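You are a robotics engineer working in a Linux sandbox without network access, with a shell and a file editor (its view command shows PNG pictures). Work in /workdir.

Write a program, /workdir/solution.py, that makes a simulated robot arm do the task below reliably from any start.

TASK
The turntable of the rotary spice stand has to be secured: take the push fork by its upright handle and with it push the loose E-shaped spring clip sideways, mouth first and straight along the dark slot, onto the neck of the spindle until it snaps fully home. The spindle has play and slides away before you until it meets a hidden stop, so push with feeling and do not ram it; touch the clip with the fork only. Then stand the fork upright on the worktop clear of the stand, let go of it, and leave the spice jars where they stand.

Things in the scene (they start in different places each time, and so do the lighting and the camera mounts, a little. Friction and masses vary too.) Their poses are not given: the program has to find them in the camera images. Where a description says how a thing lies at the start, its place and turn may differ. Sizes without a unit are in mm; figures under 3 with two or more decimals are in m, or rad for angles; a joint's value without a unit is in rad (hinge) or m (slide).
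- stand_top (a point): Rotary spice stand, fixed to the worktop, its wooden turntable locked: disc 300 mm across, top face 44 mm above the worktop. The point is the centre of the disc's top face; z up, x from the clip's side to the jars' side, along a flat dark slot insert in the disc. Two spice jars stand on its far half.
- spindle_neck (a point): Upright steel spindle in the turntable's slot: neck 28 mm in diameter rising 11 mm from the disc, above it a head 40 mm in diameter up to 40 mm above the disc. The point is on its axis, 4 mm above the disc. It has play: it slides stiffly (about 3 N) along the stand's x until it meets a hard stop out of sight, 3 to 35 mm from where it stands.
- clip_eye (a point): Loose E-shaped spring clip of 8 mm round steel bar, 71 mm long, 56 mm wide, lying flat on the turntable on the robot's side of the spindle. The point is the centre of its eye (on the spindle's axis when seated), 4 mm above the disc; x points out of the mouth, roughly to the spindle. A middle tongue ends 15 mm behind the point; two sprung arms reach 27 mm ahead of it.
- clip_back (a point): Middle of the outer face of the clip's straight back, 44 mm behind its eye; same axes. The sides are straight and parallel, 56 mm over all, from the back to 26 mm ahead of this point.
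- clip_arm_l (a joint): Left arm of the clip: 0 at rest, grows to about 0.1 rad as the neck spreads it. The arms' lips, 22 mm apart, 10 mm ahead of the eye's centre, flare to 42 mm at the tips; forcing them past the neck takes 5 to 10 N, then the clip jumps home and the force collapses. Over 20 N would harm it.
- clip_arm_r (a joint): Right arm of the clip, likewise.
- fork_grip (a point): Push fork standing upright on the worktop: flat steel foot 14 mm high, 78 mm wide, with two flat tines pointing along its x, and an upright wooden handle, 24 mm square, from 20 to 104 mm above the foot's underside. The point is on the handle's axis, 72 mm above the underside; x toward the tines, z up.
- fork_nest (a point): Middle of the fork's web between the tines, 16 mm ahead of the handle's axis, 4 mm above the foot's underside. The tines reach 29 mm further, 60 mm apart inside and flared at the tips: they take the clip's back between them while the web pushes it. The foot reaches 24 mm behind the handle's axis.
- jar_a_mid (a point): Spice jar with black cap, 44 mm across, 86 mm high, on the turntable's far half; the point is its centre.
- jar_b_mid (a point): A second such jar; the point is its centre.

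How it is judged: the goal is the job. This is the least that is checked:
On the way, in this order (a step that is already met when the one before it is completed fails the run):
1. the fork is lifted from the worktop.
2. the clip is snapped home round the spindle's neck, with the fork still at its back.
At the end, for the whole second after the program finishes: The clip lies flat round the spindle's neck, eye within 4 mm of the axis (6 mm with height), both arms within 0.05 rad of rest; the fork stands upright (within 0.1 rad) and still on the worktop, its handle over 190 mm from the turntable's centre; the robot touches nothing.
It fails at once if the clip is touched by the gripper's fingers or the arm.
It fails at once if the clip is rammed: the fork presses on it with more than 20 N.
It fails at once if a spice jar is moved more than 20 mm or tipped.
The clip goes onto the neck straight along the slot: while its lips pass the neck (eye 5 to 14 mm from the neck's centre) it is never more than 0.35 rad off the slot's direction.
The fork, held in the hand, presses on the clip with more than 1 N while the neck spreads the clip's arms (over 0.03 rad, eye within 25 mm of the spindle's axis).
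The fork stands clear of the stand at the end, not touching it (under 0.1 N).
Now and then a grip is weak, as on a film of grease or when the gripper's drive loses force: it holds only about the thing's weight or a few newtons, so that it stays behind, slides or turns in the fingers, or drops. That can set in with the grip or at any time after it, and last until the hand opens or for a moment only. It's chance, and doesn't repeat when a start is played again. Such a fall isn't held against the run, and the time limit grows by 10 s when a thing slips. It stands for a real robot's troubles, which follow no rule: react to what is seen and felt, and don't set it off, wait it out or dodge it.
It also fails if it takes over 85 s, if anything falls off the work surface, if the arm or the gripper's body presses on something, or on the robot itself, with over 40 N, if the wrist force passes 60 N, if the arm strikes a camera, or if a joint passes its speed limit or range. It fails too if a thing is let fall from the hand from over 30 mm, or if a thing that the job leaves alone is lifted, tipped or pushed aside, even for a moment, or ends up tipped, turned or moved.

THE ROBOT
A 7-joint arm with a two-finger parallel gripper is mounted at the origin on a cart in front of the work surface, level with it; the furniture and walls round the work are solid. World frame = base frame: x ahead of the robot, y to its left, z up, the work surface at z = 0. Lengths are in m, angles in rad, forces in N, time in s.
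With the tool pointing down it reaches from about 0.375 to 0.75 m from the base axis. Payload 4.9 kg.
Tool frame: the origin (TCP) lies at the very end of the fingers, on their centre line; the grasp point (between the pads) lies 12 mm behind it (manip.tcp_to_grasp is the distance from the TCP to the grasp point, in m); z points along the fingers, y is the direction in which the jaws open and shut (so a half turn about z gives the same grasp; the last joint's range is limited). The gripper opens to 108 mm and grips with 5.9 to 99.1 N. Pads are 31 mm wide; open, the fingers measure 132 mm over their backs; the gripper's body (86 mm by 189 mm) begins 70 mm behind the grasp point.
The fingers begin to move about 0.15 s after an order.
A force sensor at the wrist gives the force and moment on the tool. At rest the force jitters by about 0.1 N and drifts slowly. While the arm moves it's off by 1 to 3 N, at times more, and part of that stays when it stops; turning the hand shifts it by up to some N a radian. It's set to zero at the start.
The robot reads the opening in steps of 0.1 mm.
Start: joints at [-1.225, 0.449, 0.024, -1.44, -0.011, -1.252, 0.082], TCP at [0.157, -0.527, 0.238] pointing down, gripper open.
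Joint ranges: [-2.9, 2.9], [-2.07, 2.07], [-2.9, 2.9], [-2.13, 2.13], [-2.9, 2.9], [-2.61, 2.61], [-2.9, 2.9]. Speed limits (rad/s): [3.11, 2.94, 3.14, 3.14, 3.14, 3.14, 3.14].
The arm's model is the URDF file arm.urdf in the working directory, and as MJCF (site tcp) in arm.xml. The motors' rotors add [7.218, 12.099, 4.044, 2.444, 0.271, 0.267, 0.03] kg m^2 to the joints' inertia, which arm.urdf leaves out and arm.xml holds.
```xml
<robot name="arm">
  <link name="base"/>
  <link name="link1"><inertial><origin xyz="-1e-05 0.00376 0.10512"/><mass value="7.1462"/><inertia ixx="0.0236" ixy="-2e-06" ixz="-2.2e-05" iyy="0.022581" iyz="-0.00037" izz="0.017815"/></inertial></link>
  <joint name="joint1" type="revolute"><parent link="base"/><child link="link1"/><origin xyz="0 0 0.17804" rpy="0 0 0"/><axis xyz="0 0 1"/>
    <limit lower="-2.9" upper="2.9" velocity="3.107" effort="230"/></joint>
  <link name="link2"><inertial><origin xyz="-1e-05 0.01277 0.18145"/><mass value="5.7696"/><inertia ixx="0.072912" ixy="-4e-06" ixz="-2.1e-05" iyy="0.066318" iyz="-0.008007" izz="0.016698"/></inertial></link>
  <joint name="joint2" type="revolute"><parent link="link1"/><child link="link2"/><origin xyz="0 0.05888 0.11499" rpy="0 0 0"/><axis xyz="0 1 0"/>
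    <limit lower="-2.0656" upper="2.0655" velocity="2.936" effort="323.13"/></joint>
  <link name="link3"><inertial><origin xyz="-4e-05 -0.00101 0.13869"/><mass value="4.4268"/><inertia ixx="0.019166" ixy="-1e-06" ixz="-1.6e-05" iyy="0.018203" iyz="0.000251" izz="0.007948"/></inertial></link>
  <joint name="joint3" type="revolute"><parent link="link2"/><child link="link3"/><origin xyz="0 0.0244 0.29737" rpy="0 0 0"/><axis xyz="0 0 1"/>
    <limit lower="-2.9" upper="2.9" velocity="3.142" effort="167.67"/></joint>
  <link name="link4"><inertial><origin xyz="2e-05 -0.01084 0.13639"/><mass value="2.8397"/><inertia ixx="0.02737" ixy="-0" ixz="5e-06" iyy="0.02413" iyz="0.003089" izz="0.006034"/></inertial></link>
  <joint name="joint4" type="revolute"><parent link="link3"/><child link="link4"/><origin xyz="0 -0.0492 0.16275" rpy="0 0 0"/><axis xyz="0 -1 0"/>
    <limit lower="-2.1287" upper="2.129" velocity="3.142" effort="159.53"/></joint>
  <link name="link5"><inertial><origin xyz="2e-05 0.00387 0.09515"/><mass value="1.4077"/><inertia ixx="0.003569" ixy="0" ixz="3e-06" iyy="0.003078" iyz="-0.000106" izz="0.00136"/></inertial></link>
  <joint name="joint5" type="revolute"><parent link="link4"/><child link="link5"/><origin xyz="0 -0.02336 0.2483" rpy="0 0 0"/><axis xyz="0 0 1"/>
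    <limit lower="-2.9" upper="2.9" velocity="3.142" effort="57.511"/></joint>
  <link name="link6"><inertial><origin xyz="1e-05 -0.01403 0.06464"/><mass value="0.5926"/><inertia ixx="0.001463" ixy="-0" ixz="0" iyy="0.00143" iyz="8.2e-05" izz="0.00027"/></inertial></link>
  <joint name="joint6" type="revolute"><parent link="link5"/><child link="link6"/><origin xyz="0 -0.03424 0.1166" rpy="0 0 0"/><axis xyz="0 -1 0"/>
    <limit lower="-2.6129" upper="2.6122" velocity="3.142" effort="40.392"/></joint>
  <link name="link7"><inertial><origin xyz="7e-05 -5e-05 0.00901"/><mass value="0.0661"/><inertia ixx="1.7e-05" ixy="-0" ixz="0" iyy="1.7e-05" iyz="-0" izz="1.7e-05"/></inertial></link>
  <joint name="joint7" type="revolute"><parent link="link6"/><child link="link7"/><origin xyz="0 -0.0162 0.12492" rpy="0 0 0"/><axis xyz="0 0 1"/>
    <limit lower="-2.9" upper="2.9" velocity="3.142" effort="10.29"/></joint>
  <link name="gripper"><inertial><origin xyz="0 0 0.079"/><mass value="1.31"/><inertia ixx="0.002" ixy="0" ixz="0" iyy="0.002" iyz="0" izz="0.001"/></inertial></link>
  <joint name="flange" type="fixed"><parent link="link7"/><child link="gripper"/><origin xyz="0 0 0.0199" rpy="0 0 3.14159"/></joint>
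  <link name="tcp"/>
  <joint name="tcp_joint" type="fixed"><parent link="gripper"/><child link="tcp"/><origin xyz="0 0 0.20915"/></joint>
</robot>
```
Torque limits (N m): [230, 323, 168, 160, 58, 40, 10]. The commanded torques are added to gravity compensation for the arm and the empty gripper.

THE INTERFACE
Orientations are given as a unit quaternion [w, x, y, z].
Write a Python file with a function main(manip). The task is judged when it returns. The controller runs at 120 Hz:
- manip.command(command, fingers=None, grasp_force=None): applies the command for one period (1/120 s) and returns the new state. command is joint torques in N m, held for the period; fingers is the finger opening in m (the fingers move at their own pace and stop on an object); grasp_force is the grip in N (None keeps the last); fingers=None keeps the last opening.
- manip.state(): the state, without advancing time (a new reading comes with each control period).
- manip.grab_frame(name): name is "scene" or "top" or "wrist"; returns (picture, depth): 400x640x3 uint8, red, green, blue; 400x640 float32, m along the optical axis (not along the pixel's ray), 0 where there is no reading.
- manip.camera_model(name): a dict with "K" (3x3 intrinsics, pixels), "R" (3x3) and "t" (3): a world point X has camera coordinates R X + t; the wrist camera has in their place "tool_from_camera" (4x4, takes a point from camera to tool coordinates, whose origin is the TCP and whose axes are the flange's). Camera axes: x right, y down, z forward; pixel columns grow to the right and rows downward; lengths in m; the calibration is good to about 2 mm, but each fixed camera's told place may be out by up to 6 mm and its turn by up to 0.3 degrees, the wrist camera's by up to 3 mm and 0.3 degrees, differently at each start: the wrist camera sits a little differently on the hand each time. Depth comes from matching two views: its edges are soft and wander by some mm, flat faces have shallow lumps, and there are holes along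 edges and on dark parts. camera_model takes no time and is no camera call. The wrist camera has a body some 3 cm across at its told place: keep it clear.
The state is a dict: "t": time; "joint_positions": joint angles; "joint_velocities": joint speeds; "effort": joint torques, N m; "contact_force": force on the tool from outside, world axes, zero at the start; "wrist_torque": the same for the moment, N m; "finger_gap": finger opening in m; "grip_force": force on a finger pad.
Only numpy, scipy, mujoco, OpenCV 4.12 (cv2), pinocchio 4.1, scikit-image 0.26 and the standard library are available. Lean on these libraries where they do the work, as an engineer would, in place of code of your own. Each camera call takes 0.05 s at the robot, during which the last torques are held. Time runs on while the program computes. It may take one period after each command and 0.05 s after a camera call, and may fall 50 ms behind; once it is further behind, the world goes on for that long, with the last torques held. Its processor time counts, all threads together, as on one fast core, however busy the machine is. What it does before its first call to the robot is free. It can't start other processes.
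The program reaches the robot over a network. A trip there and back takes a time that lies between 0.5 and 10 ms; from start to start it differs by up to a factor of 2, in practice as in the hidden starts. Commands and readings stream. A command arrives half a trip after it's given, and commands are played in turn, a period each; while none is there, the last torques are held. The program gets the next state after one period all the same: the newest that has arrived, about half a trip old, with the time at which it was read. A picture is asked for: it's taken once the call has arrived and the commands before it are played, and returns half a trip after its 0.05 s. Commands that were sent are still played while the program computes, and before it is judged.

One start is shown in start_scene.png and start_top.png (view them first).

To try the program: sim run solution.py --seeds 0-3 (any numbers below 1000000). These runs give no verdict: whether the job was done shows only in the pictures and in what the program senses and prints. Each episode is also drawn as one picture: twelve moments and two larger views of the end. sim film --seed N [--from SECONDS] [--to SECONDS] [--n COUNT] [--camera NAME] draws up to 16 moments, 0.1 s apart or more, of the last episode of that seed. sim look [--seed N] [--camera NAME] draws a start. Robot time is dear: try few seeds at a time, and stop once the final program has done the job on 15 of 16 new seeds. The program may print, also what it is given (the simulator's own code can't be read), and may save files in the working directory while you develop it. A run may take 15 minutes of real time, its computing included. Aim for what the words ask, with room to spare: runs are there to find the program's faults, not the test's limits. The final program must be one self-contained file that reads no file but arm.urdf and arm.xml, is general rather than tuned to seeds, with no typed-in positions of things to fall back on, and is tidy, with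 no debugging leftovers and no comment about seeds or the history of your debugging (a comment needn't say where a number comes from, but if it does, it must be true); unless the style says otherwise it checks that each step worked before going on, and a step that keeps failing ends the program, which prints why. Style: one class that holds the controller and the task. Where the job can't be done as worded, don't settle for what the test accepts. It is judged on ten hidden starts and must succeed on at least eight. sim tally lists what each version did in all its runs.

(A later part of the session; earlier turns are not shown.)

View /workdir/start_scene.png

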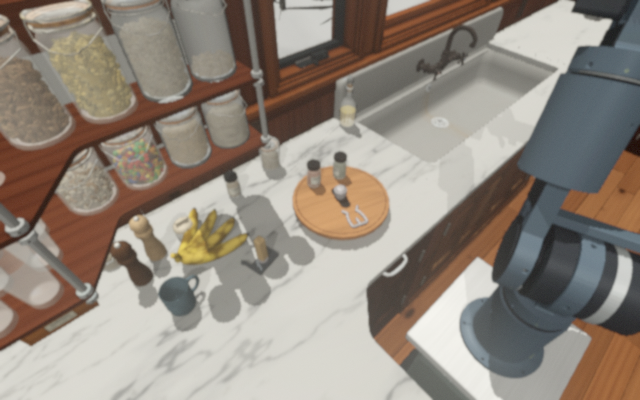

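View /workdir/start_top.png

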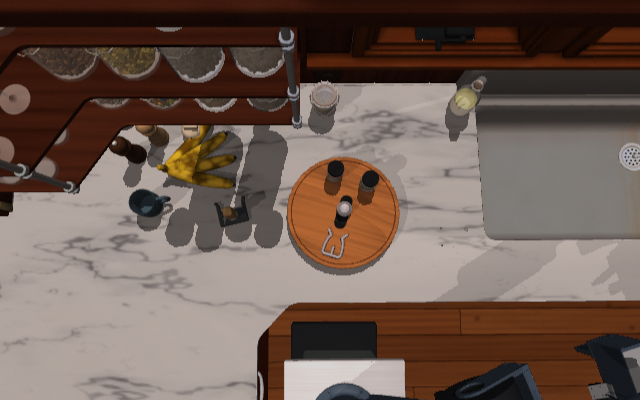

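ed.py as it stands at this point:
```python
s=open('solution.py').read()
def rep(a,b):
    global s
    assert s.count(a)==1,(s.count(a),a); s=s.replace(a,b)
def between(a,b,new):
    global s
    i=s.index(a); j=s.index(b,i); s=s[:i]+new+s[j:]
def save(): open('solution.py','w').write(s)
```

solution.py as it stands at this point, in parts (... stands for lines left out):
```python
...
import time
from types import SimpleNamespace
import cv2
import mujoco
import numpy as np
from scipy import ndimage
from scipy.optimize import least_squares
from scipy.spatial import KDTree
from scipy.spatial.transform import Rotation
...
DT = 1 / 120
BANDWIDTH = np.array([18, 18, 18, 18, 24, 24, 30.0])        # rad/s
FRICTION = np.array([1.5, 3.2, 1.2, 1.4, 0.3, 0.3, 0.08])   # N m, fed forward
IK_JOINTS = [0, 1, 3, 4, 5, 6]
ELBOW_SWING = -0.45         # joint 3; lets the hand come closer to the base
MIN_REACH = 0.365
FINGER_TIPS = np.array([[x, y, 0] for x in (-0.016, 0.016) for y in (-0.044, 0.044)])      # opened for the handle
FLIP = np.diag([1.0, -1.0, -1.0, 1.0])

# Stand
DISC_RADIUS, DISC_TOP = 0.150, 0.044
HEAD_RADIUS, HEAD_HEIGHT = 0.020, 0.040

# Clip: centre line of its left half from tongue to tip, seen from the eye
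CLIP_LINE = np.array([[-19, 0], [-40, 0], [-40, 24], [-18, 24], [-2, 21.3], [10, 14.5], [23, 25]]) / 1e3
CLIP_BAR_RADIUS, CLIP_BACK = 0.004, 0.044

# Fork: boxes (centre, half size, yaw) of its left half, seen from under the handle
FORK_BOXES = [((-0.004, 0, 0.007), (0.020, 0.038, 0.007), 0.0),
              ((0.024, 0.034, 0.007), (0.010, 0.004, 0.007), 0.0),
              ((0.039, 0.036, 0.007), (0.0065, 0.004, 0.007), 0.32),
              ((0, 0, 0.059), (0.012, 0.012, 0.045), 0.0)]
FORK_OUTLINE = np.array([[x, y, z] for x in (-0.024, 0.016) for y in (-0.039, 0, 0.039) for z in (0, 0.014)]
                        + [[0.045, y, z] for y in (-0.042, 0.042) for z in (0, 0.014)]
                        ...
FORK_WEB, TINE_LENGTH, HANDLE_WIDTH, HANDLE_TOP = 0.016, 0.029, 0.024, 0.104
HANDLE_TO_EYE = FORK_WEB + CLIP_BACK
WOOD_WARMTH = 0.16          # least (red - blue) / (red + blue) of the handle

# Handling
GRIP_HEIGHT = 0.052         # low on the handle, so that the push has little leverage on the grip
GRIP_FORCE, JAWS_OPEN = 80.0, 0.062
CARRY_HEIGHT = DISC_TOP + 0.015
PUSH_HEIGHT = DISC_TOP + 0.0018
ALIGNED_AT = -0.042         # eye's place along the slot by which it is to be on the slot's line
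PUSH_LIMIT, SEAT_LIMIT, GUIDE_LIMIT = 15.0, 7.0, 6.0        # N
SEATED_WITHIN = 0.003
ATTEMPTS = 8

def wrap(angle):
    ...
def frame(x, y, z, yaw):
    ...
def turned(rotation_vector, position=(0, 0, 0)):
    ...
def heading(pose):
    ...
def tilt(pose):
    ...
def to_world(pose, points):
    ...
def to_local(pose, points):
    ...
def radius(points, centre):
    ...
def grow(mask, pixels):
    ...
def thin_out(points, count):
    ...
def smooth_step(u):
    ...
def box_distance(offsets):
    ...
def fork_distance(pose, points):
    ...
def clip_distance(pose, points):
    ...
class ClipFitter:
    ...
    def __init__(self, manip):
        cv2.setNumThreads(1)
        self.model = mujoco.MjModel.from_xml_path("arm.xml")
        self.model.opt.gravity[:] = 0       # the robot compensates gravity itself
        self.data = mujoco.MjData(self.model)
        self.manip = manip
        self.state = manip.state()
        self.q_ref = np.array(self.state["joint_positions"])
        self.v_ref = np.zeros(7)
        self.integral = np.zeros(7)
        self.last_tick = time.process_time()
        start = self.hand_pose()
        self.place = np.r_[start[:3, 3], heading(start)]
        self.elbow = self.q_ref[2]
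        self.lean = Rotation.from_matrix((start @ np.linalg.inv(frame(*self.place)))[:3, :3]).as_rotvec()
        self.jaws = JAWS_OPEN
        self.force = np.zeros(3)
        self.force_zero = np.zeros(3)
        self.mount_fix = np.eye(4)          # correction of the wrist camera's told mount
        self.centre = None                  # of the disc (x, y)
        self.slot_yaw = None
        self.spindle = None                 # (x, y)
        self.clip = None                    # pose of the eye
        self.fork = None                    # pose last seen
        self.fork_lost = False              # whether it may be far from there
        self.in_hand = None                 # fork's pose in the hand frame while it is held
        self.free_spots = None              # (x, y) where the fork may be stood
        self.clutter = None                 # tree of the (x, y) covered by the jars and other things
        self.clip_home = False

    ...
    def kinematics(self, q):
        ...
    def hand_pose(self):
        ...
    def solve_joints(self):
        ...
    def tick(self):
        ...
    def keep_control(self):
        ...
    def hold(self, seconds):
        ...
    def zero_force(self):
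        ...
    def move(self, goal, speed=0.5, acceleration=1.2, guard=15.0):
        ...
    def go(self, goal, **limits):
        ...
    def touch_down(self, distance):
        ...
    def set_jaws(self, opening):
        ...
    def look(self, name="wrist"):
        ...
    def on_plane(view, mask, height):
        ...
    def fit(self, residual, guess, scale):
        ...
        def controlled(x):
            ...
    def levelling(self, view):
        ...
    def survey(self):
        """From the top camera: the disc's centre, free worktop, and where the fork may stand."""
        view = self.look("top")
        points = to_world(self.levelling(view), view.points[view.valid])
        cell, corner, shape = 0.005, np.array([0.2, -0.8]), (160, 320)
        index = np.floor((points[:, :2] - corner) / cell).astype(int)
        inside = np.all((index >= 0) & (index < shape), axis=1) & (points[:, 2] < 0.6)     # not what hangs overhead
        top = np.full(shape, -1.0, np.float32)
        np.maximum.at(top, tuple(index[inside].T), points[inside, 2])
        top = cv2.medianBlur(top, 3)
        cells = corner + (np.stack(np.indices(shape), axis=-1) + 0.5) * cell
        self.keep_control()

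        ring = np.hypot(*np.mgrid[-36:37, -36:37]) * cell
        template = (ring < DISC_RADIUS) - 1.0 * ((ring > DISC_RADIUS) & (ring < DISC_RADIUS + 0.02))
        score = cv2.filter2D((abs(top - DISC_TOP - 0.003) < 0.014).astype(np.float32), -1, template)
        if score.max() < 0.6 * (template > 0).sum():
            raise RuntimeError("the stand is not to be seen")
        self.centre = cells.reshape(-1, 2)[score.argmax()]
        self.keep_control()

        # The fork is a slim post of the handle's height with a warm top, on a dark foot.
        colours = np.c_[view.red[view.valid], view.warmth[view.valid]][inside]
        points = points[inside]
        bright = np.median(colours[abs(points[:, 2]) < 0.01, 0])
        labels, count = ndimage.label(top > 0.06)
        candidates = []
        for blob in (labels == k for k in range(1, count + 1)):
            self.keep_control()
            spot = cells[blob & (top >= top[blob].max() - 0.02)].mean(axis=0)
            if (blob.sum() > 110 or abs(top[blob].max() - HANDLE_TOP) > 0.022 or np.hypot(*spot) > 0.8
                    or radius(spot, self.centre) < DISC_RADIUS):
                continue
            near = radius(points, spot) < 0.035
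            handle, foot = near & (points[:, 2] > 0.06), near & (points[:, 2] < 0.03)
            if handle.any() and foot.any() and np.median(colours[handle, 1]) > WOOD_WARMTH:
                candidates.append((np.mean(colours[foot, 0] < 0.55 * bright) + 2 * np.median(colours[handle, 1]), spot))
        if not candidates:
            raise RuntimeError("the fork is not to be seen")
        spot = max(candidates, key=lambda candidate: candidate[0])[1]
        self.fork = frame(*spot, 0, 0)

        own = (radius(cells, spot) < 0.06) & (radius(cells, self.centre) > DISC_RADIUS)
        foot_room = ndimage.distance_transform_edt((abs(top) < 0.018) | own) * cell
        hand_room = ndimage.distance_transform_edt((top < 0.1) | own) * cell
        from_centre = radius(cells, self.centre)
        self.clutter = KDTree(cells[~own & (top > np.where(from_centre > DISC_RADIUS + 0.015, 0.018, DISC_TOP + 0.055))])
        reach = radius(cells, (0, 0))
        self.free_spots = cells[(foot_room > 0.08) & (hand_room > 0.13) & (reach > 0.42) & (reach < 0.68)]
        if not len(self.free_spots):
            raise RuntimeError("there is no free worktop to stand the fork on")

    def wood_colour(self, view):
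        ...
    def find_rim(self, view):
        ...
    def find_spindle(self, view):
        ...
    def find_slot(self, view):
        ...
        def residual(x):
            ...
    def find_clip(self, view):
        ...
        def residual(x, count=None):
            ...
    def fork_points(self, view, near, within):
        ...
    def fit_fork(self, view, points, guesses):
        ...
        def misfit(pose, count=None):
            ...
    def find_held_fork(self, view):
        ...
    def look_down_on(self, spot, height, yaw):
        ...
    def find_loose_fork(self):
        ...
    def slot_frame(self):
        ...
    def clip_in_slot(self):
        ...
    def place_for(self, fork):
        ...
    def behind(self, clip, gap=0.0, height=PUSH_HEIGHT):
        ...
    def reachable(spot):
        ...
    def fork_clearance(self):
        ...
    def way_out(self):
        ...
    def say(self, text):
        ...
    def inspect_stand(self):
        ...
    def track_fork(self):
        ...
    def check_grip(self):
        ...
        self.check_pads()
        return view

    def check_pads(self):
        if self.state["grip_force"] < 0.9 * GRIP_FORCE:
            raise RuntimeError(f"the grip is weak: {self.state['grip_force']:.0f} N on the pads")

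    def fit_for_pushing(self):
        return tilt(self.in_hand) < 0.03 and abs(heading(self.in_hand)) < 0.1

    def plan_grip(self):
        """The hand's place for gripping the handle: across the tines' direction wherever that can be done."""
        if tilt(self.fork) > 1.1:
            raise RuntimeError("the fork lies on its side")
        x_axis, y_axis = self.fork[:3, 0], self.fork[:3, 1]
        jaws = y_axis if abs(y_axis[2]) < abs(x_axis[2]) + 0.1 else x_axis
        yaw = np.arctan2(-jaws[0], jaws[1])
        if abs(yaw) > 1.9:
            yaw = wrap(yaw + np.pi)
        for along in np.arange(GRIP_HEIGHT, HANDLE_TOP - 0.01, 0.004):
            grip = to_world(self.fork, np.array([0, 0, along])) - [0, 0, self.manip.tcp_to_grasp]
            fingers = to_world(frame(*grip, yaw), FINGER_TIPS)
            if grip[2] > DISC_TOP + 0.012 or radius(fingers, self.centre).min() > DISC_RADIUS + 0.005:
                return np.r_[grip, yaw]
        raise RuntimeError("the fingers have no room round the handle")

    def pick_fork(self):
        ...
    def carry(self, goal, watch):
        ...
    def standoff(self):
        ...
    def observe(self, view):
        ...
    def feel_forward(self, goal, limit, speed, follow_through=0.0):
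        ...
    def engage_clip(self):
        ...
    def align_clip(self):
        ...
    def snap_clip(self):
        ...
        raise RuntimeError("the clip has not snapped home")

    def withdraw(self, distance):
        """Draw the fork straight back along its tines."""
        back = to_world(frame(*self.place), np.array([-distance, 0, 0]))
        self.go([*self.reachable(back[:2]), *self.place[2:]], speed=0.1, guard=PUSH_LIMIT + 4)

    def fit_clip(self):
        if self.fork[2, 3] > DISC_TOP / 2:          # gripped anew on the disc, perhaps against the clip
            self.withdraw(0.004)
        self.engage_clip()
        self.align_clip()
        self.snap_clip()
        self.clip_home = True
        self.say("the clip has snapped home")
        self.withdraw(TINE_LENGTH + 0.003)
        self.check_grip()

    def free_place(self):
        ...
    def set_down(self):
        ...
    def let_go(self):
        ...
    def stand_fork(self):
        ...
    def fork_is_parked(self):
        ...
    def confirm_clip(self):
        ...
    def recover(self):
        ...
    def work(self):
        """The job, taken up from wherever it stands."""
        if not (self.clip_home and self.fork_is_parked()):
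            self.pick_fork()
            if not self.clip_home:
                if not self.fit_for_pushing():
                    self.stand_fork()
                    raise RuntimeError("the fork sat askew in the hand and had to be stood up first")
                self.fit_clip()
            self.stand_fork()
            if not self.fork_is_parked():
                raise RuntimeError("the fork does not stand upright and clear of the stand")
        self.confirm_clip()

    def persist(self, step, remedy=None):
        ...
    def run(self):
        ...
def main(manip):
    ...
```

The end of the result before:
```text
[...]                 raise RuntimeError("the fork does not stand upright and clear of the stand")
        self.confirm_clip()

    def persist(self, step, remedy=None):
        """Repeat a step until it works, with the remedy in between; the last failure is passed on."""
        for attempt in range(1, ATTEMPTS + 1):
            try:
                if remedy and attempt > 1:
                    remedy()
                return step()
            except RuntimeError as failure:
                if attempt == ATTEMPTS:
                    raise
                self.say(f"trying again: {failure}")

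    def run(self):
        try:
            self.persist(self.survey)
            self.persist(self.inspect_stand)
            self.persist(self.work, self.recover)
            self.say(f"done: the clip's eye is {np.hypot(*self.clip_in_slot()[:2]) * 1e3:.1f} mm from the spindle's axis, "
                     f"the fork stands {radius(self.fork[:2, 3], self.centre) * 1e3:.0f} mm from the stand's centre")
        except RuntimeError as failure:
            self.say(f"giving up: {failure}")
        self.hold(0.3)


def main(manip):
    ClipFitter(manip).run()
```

```bash
cd /workdir; python - <<'E'
from ed import *
rep("CARRY_HEIGHT = DISC_TOP + 0.015","CARRY_HEIGHT = DISC_TOP + 0.020")
rep("of its left half from tongue to tip, seen from the eye","of its left half from tongue to tip, with the origin at the eye")
rep("of its left half, seen from under the handle","of its left half, with the origin on the underside below the handle")
rep('''        self.elbow = self.q_ref[2]
''','''        self.elbow = self.q_ref[2]          # the start's elbow and slight lean are blended out by the first move
''')
rep("fit_for_pushing(self):","held_square(self):"); rep("self.fit_for_pushing()","self.held_square()")
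rep('"the fork lies on its side"','"the fork has fallen over and cannot be gripped from above"')
rep('''    def fit_clip(self):
''','''    def fit_clip(self):
        """With the fork in the hand: bring it to the clip, push the clip home, and draw back."""
''')
rep("and where the fork may stand.","and roughly where the fork stands.")
save()
E
sim run solution.py --seeds 100-105
```

```text
seed 100: ran (34.07 s)
  peaks (forces smoothed over 0.04 s; joint_speed as a share of its limit): {'wrist_N': 9.11, 'joint_speed': 0.5}
  printed:
    [ 22.3 s] the clip has snapped home
    [ 32.5 s] done: the clip's eye is 0.3 mm from the spindle's axis, the fork stands 224 mm from the stand's centre
seed 101: ran (35.92 s)
  peaks (forces smoothed over 0.04 s; joint_speed as a share of its limit): {'wrist_N': 8.66, 'joint_speed': 0.46}
  printed:
    [ 24.4 s] the clip has snapped home
    [ 34.3 s] done: the clip's eye is 0.9 mm from the spindle's axis, the fork stands 226 mm from the stand's centre
seed 102: ran (34.17 s, 0.05 s of it while the program computed)
  peaks (forces smoothed over 0.04 s; joint_speed as a share of its limit): {'wrist_N': 9.11, 'joint_speed': 0.46}
  printed:
    [ 22.5 s] the clip has snapped home
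    [ 32.6 s] done: the clip's eye is 0.4 mm from the spindle's axis, the fork stands 223 mm from the stand's centre
seed 103: ran (38.81 s)
  peaks (forces smoothed over 0.04 s; joint_speed as a share of its limit): {'wrist_N': 8.23, 'joint_speed': 0.5}
  printed:
    [ 25.9 s] the clip has snapped home
    [ 37.2 s] done: the clip's eye is 0.5 mm from the spindle's axis, the fork stands 243 mm from the stand's centre
seed 104: ran (33.45 s)
  peaks (forces smoothed over 0.04 s; joint_speed as a share of its limit): {'wrist_N': 9.12, 'joint_speed': 0.48}
  printed:
    [ 21.5 s] the clip has snapped home
    [ 31.9 s] done: the clip's eye is 0.7 mm from the spindle's axis, the fork stands 229 mm from the stand's centre
seed 105: ran (34.57 s)
  peaks (forces smoothed over 0.04 s; joint_speed as a share of its limit): {'wrist_N': 9.16, 'joint_speed': 0.49}
  printed:
    [ 23.2 s] the clip has snapped home
    [ 33.0 s] done: the clip's eye is 0.8 mm from the spindle's axis, the fork stands 219 mm from the stand's centre
seed 100 drawn, picture: /workdir/pics/film_44_100.png
seed 101 drawn, picture: /workdir/pics/film_44_101.png
seed 102 drawn, picture: /workdir/pics/film_44_102.png
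seed 103 drawn, picture: /workdir/pics/film_44_103.png
seed 104 drawn, picture: /workdir/pics/film_44_104.png
seed 105 drawn, picture: /workdir/pics/film_44_105.png
6 run
```

View /workdir/pics/film_44_103.png

```bash
cd /workdir; sim run solution.py --seeds 106-110
```

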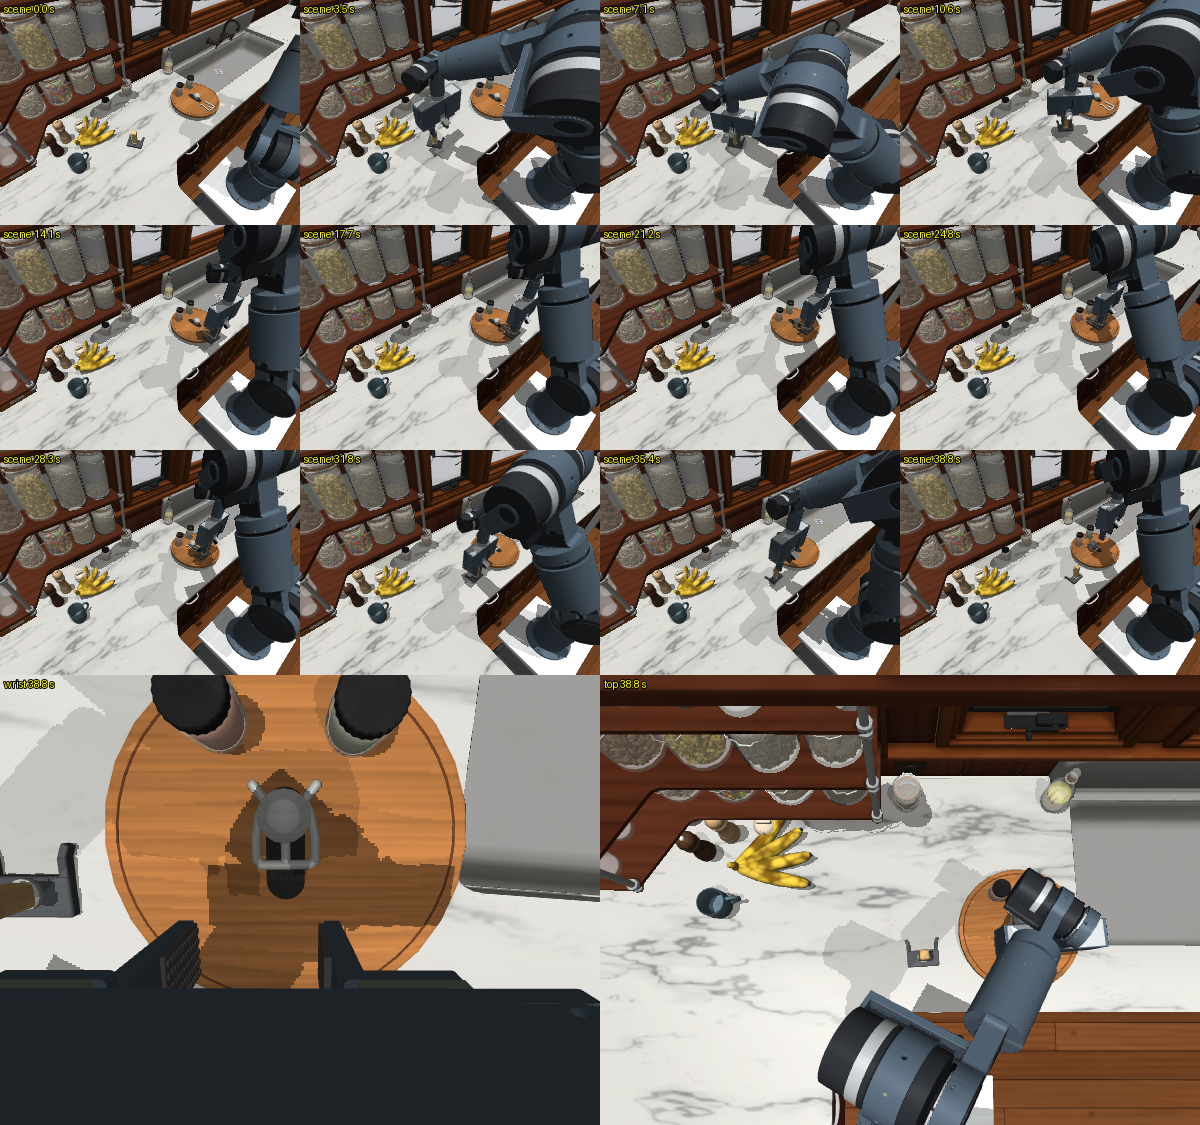

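```text
seed 106: ran (37.78 s)
  peaks (forces smoothed over 0.04 s; joint_speed as a share of its limit): {'wrist_N': 9.29, 'joint_speed': 0.43}
  printed:
    [ 25.9 s] the clip has snapped home
    [ 36.2 s] done: the clip's eye is 0.4 mm from the spindle's axis, the fork stands 226 mm from the stand's centre
seed 107: ran (37.0 s)
  peaks (forces smoothed over 0.04 s; joint_speed as a share of its limit): {'wrist_N': 8.07, 'joint_speed': 0.44}
  printed:
    [ 25.7 s] the clip has snapped home
    [ 35.4 s] done: the clip's eye is 1.0 mm from the spindle's axis, the fork stands 220 mm from the stand's centre
seed 108: ran (34.54 s, 0.05 s of it while the program computed)
  peaks (forces smoothed over 0.04 s; joint_speed as a share of its limit): {'wrist_N': 9.37, 'joint_speed': 0.46}
  printed:
    [ 23.0 s] the clip has snapped home
    [ 32.9 s] done: the clip's eye is 0.7 mm from the spindle's axis, the fork stands 224 mm from the stand's centre
seed 109: ran (35.9 s)
  peaks (forces smoothed over 0.04 s; joint_speed as a share of its limit): {'wrist_N': 8.9, 'joint_speed': 0.51}
  printed:
    [ 23.8 s] the clip has snapped home
    [ 34.3 s] done: the clip's eye is 0.2 mm from the spindle's axis, the fork stands 223 mm from the stand's centre
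seed 110: ran (33.76 s)
  peaks (forces smoothed over 0.04 s; joint_speed as a share of its limit): {'wrist_N': 8.07, 'joint_speed': 0.47}
  printed:
    [ 22.0 s] the clip has snapped home
    [ 32.2 s] done: the clip's eye is 1.6 mm from the spindle's axis, the fork stands 232 mm from the stand's centre
seed 106 drawn, picture: /workdir/pics/film_49_106.png
seed 107 drawn, picture: /workdir/pics/film_49_107.png
seed 108 drawn, picture: /workdir/pics/film_49_108.png
seed 109 drawn, picture: /workdir/pics/film_49_109.png
seed 110 drawn, picture: /workdir/pics/film_49_110.png
5 run
```

```bash
cd /workdir; sim run solution.py --seeds 111-115; python -c "
import cv2,glob,numpy as np
I=[]
for s in range(100,116):
    im=cv2.imread(glob.glob(f'pics/film_*_{s}.png')[0]); a=cv2.resize(im[675:1000,100:480],(190,163)); b=cv2.resize(im[790:1050,760:1130],(232,163)); t=np.hstack([a,b]); cv2.putText(t,str(s),(3,14),0,.5,(0,255,255),2); I.append(t)
I+=[I[0]*0]*2
cv2.imwrite('m.png',np.vstack([np.hstack(I[i:i+3]) for i in range(0,18,3)]))"; sim tally
```

View /workdir/m.png

```text
seed 111: ran (36.04 s)
  peaks (forces smoothed over 0.04 s; joint_speed as a share of its limit): {'wrist_N': 8.68, 'joint_speed': 0.49}
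  printed:
    [ 24.2 s] the clip has snapped home
    [ 34.4 s] done: the clip's eye is 0.2 mm from the spindle's axis, the fork stands 234 mm from the stand's centre
seed 112: ran (34.12 s)
  peaks (forces smoothed over 0.04 s; joint_speed as a share of its limit): {'wrist_N': 9.77, 'joint_speed': 0.48}
  printed:
    [ 22.3 s] the clip has snapped home
    [ 32.5 s] done: the clip's eye is 0.3 mm from the spindle's axis, the fork stands 233 mm from the stand's centre
seed 113: ran (36.43 s)
  peaks (forces smoothed over 0.04 s; joint_speed as a share of its limit): {'wrist_N': 8.61, 'joint_speed': 0.48}
  printed:
    [ 25.0 s] the clip has snapped home
    [ 34.8 s] done: the clip's eye is 0.6 mm from the spindle's axis, the fork stands 220 mm from the stand's centre
seed 114: ran (42.86 s)
  peaks (forces smoothed over 0.04 s; joint_speed as a share of its limit): {'wrist_N': 8.16, 'joint_speed': 0.52}
  printed:
    [  7.4 s] trying again: the fork has slipped by 4 mm and 0.00 rad
    [ 30.8 s] the clip has snapped home
    [ 41.3 s] done: the clip's eye is 0.6 mm from the spindle's axis, the fork stands 238 mm from the stand's centre
seed 115: ran (34.57 s)
  peaks (forces smoothed over 0.04 s; joint_speed as a share of its limit): {'wrist_N': 8.23, 'joint_speed': 0.43}
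  printed:
    [ 23.0 s] the clip has snapped home
    [ 33.0 s] done: the clip's eye is 0.8 mm from the spindle's axis, the fork stands 232 mm from the stand's centre
seed 111 drawn, picture: /workdir/pics/film_54_111.png
seed 112 drawn, picture: /workdir/pics/film_54_112.png
seed 113 drawn, picture: /workdir/pics/film_54_113.png
seed 114 drawn, picture: /workdir/pics/film_54_114.png
seed 115 drawn, picture: /workdir/pics/film_54_115.png
5 run
versions 1-2: 3 runs
version 3, ex1.py: 1 runs, on seeds 2; peak wrist force 7 N, highest fall 0 mm, largest shift of a thing to be left alone 0 mm
version 4, dev.py: 1 runs, on seeds 1; peak wrist force 1 N, highest fall 0 mm, largest shift of a thing to be left alone 0 mm
version 5, dev.py: 1 runs, on seeds 1; peak wrist force 50 N, highest fall 4 mm, largest shift of a thing to be left alone 0 mm
version 6, dev.py: 4 runs, on seeds 1,11,23,28; peak wrist force 10 N, highest fall 0 mm, largest shift of a thing to be left alone 0 mm
version 7, dev.py: 2 runs, on seeds 3,12; peak wrist force 4 N, highest fall 6 mm, largest shift of a thing to be left alone 0 mm
version 8, dev.py: 1 runs, on seeds 4; peak wrist force 9 N, highest fall 42 mm, largest shift of a thing to be left alone 0 mm
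version 9, dev.py: 1 runs, on seeds 5; peak wrist force 2 N, highest fall 0 mm, largest shift of a thing to be left alone 0 mm
version 10, dev.py: 1 runs, on seeds 6; peak wrist force 9 N, highest fall 34 mm, largest shift of a thing to be left alone 0 mm
version 11, grab.py: 21 runs, on seeds 13-33; peak wrist force 0 N, highest fall 0 mm, largest shift of a thing to be left alone 0 mm
version 12, dev.py: 1 runs, on seeds 5; peak wrist force 20 N, highest fall 0 mm, largest shift of a thing to be left alone 0 mm
version 13, dev.py: 1 runs, on seeds 13; peak wrist force 9 N, highest fall 0 mm, largest shift of a thing to be left alone 0 mm
version 14, solution.py as it stands: 16 runs, on seeds 100-115; peak wrist force 10 N, highest fall 0 mm, largest shift of a thing to be left alone 0 mm
```

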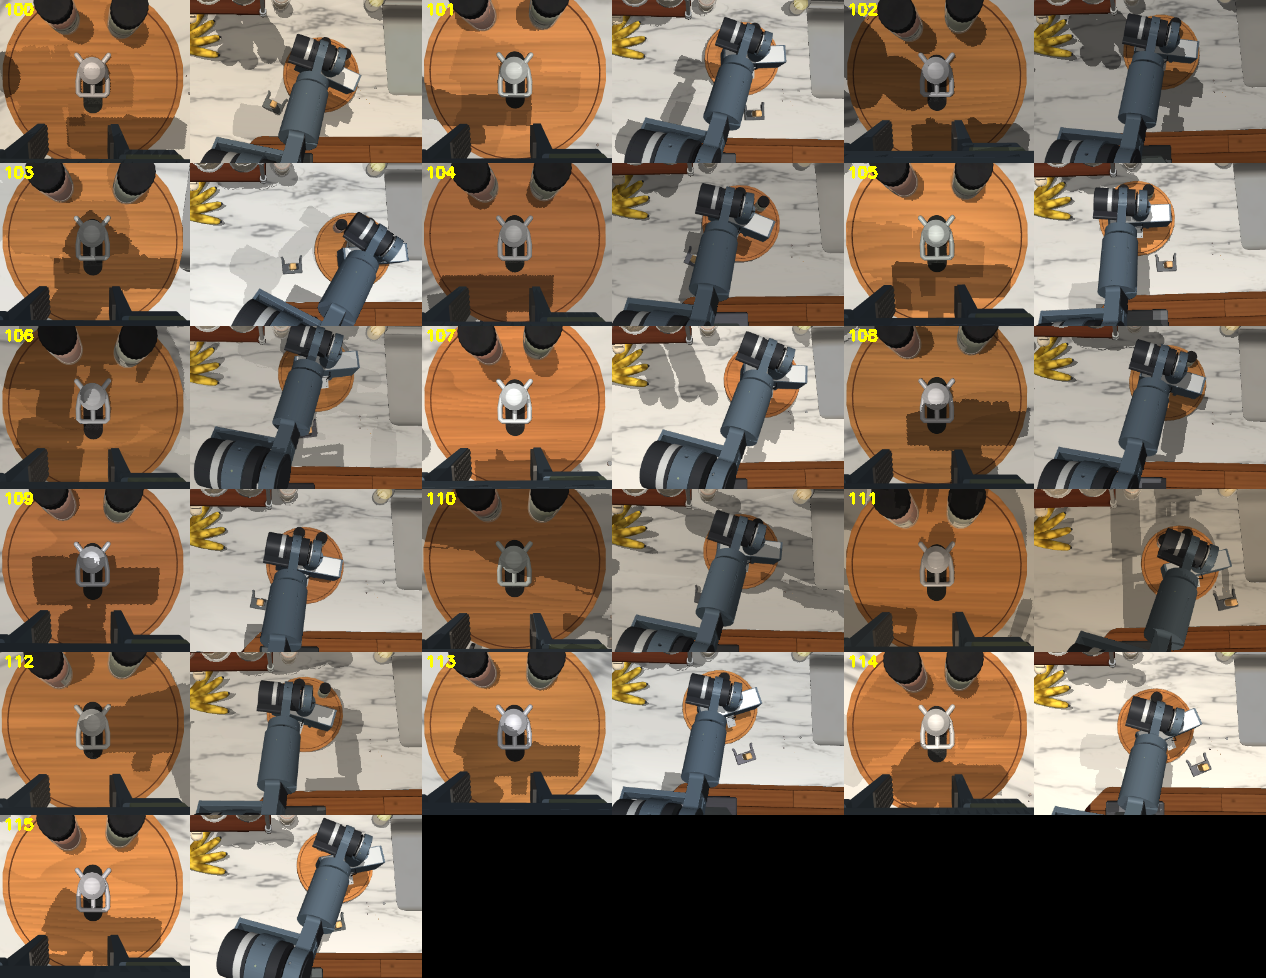

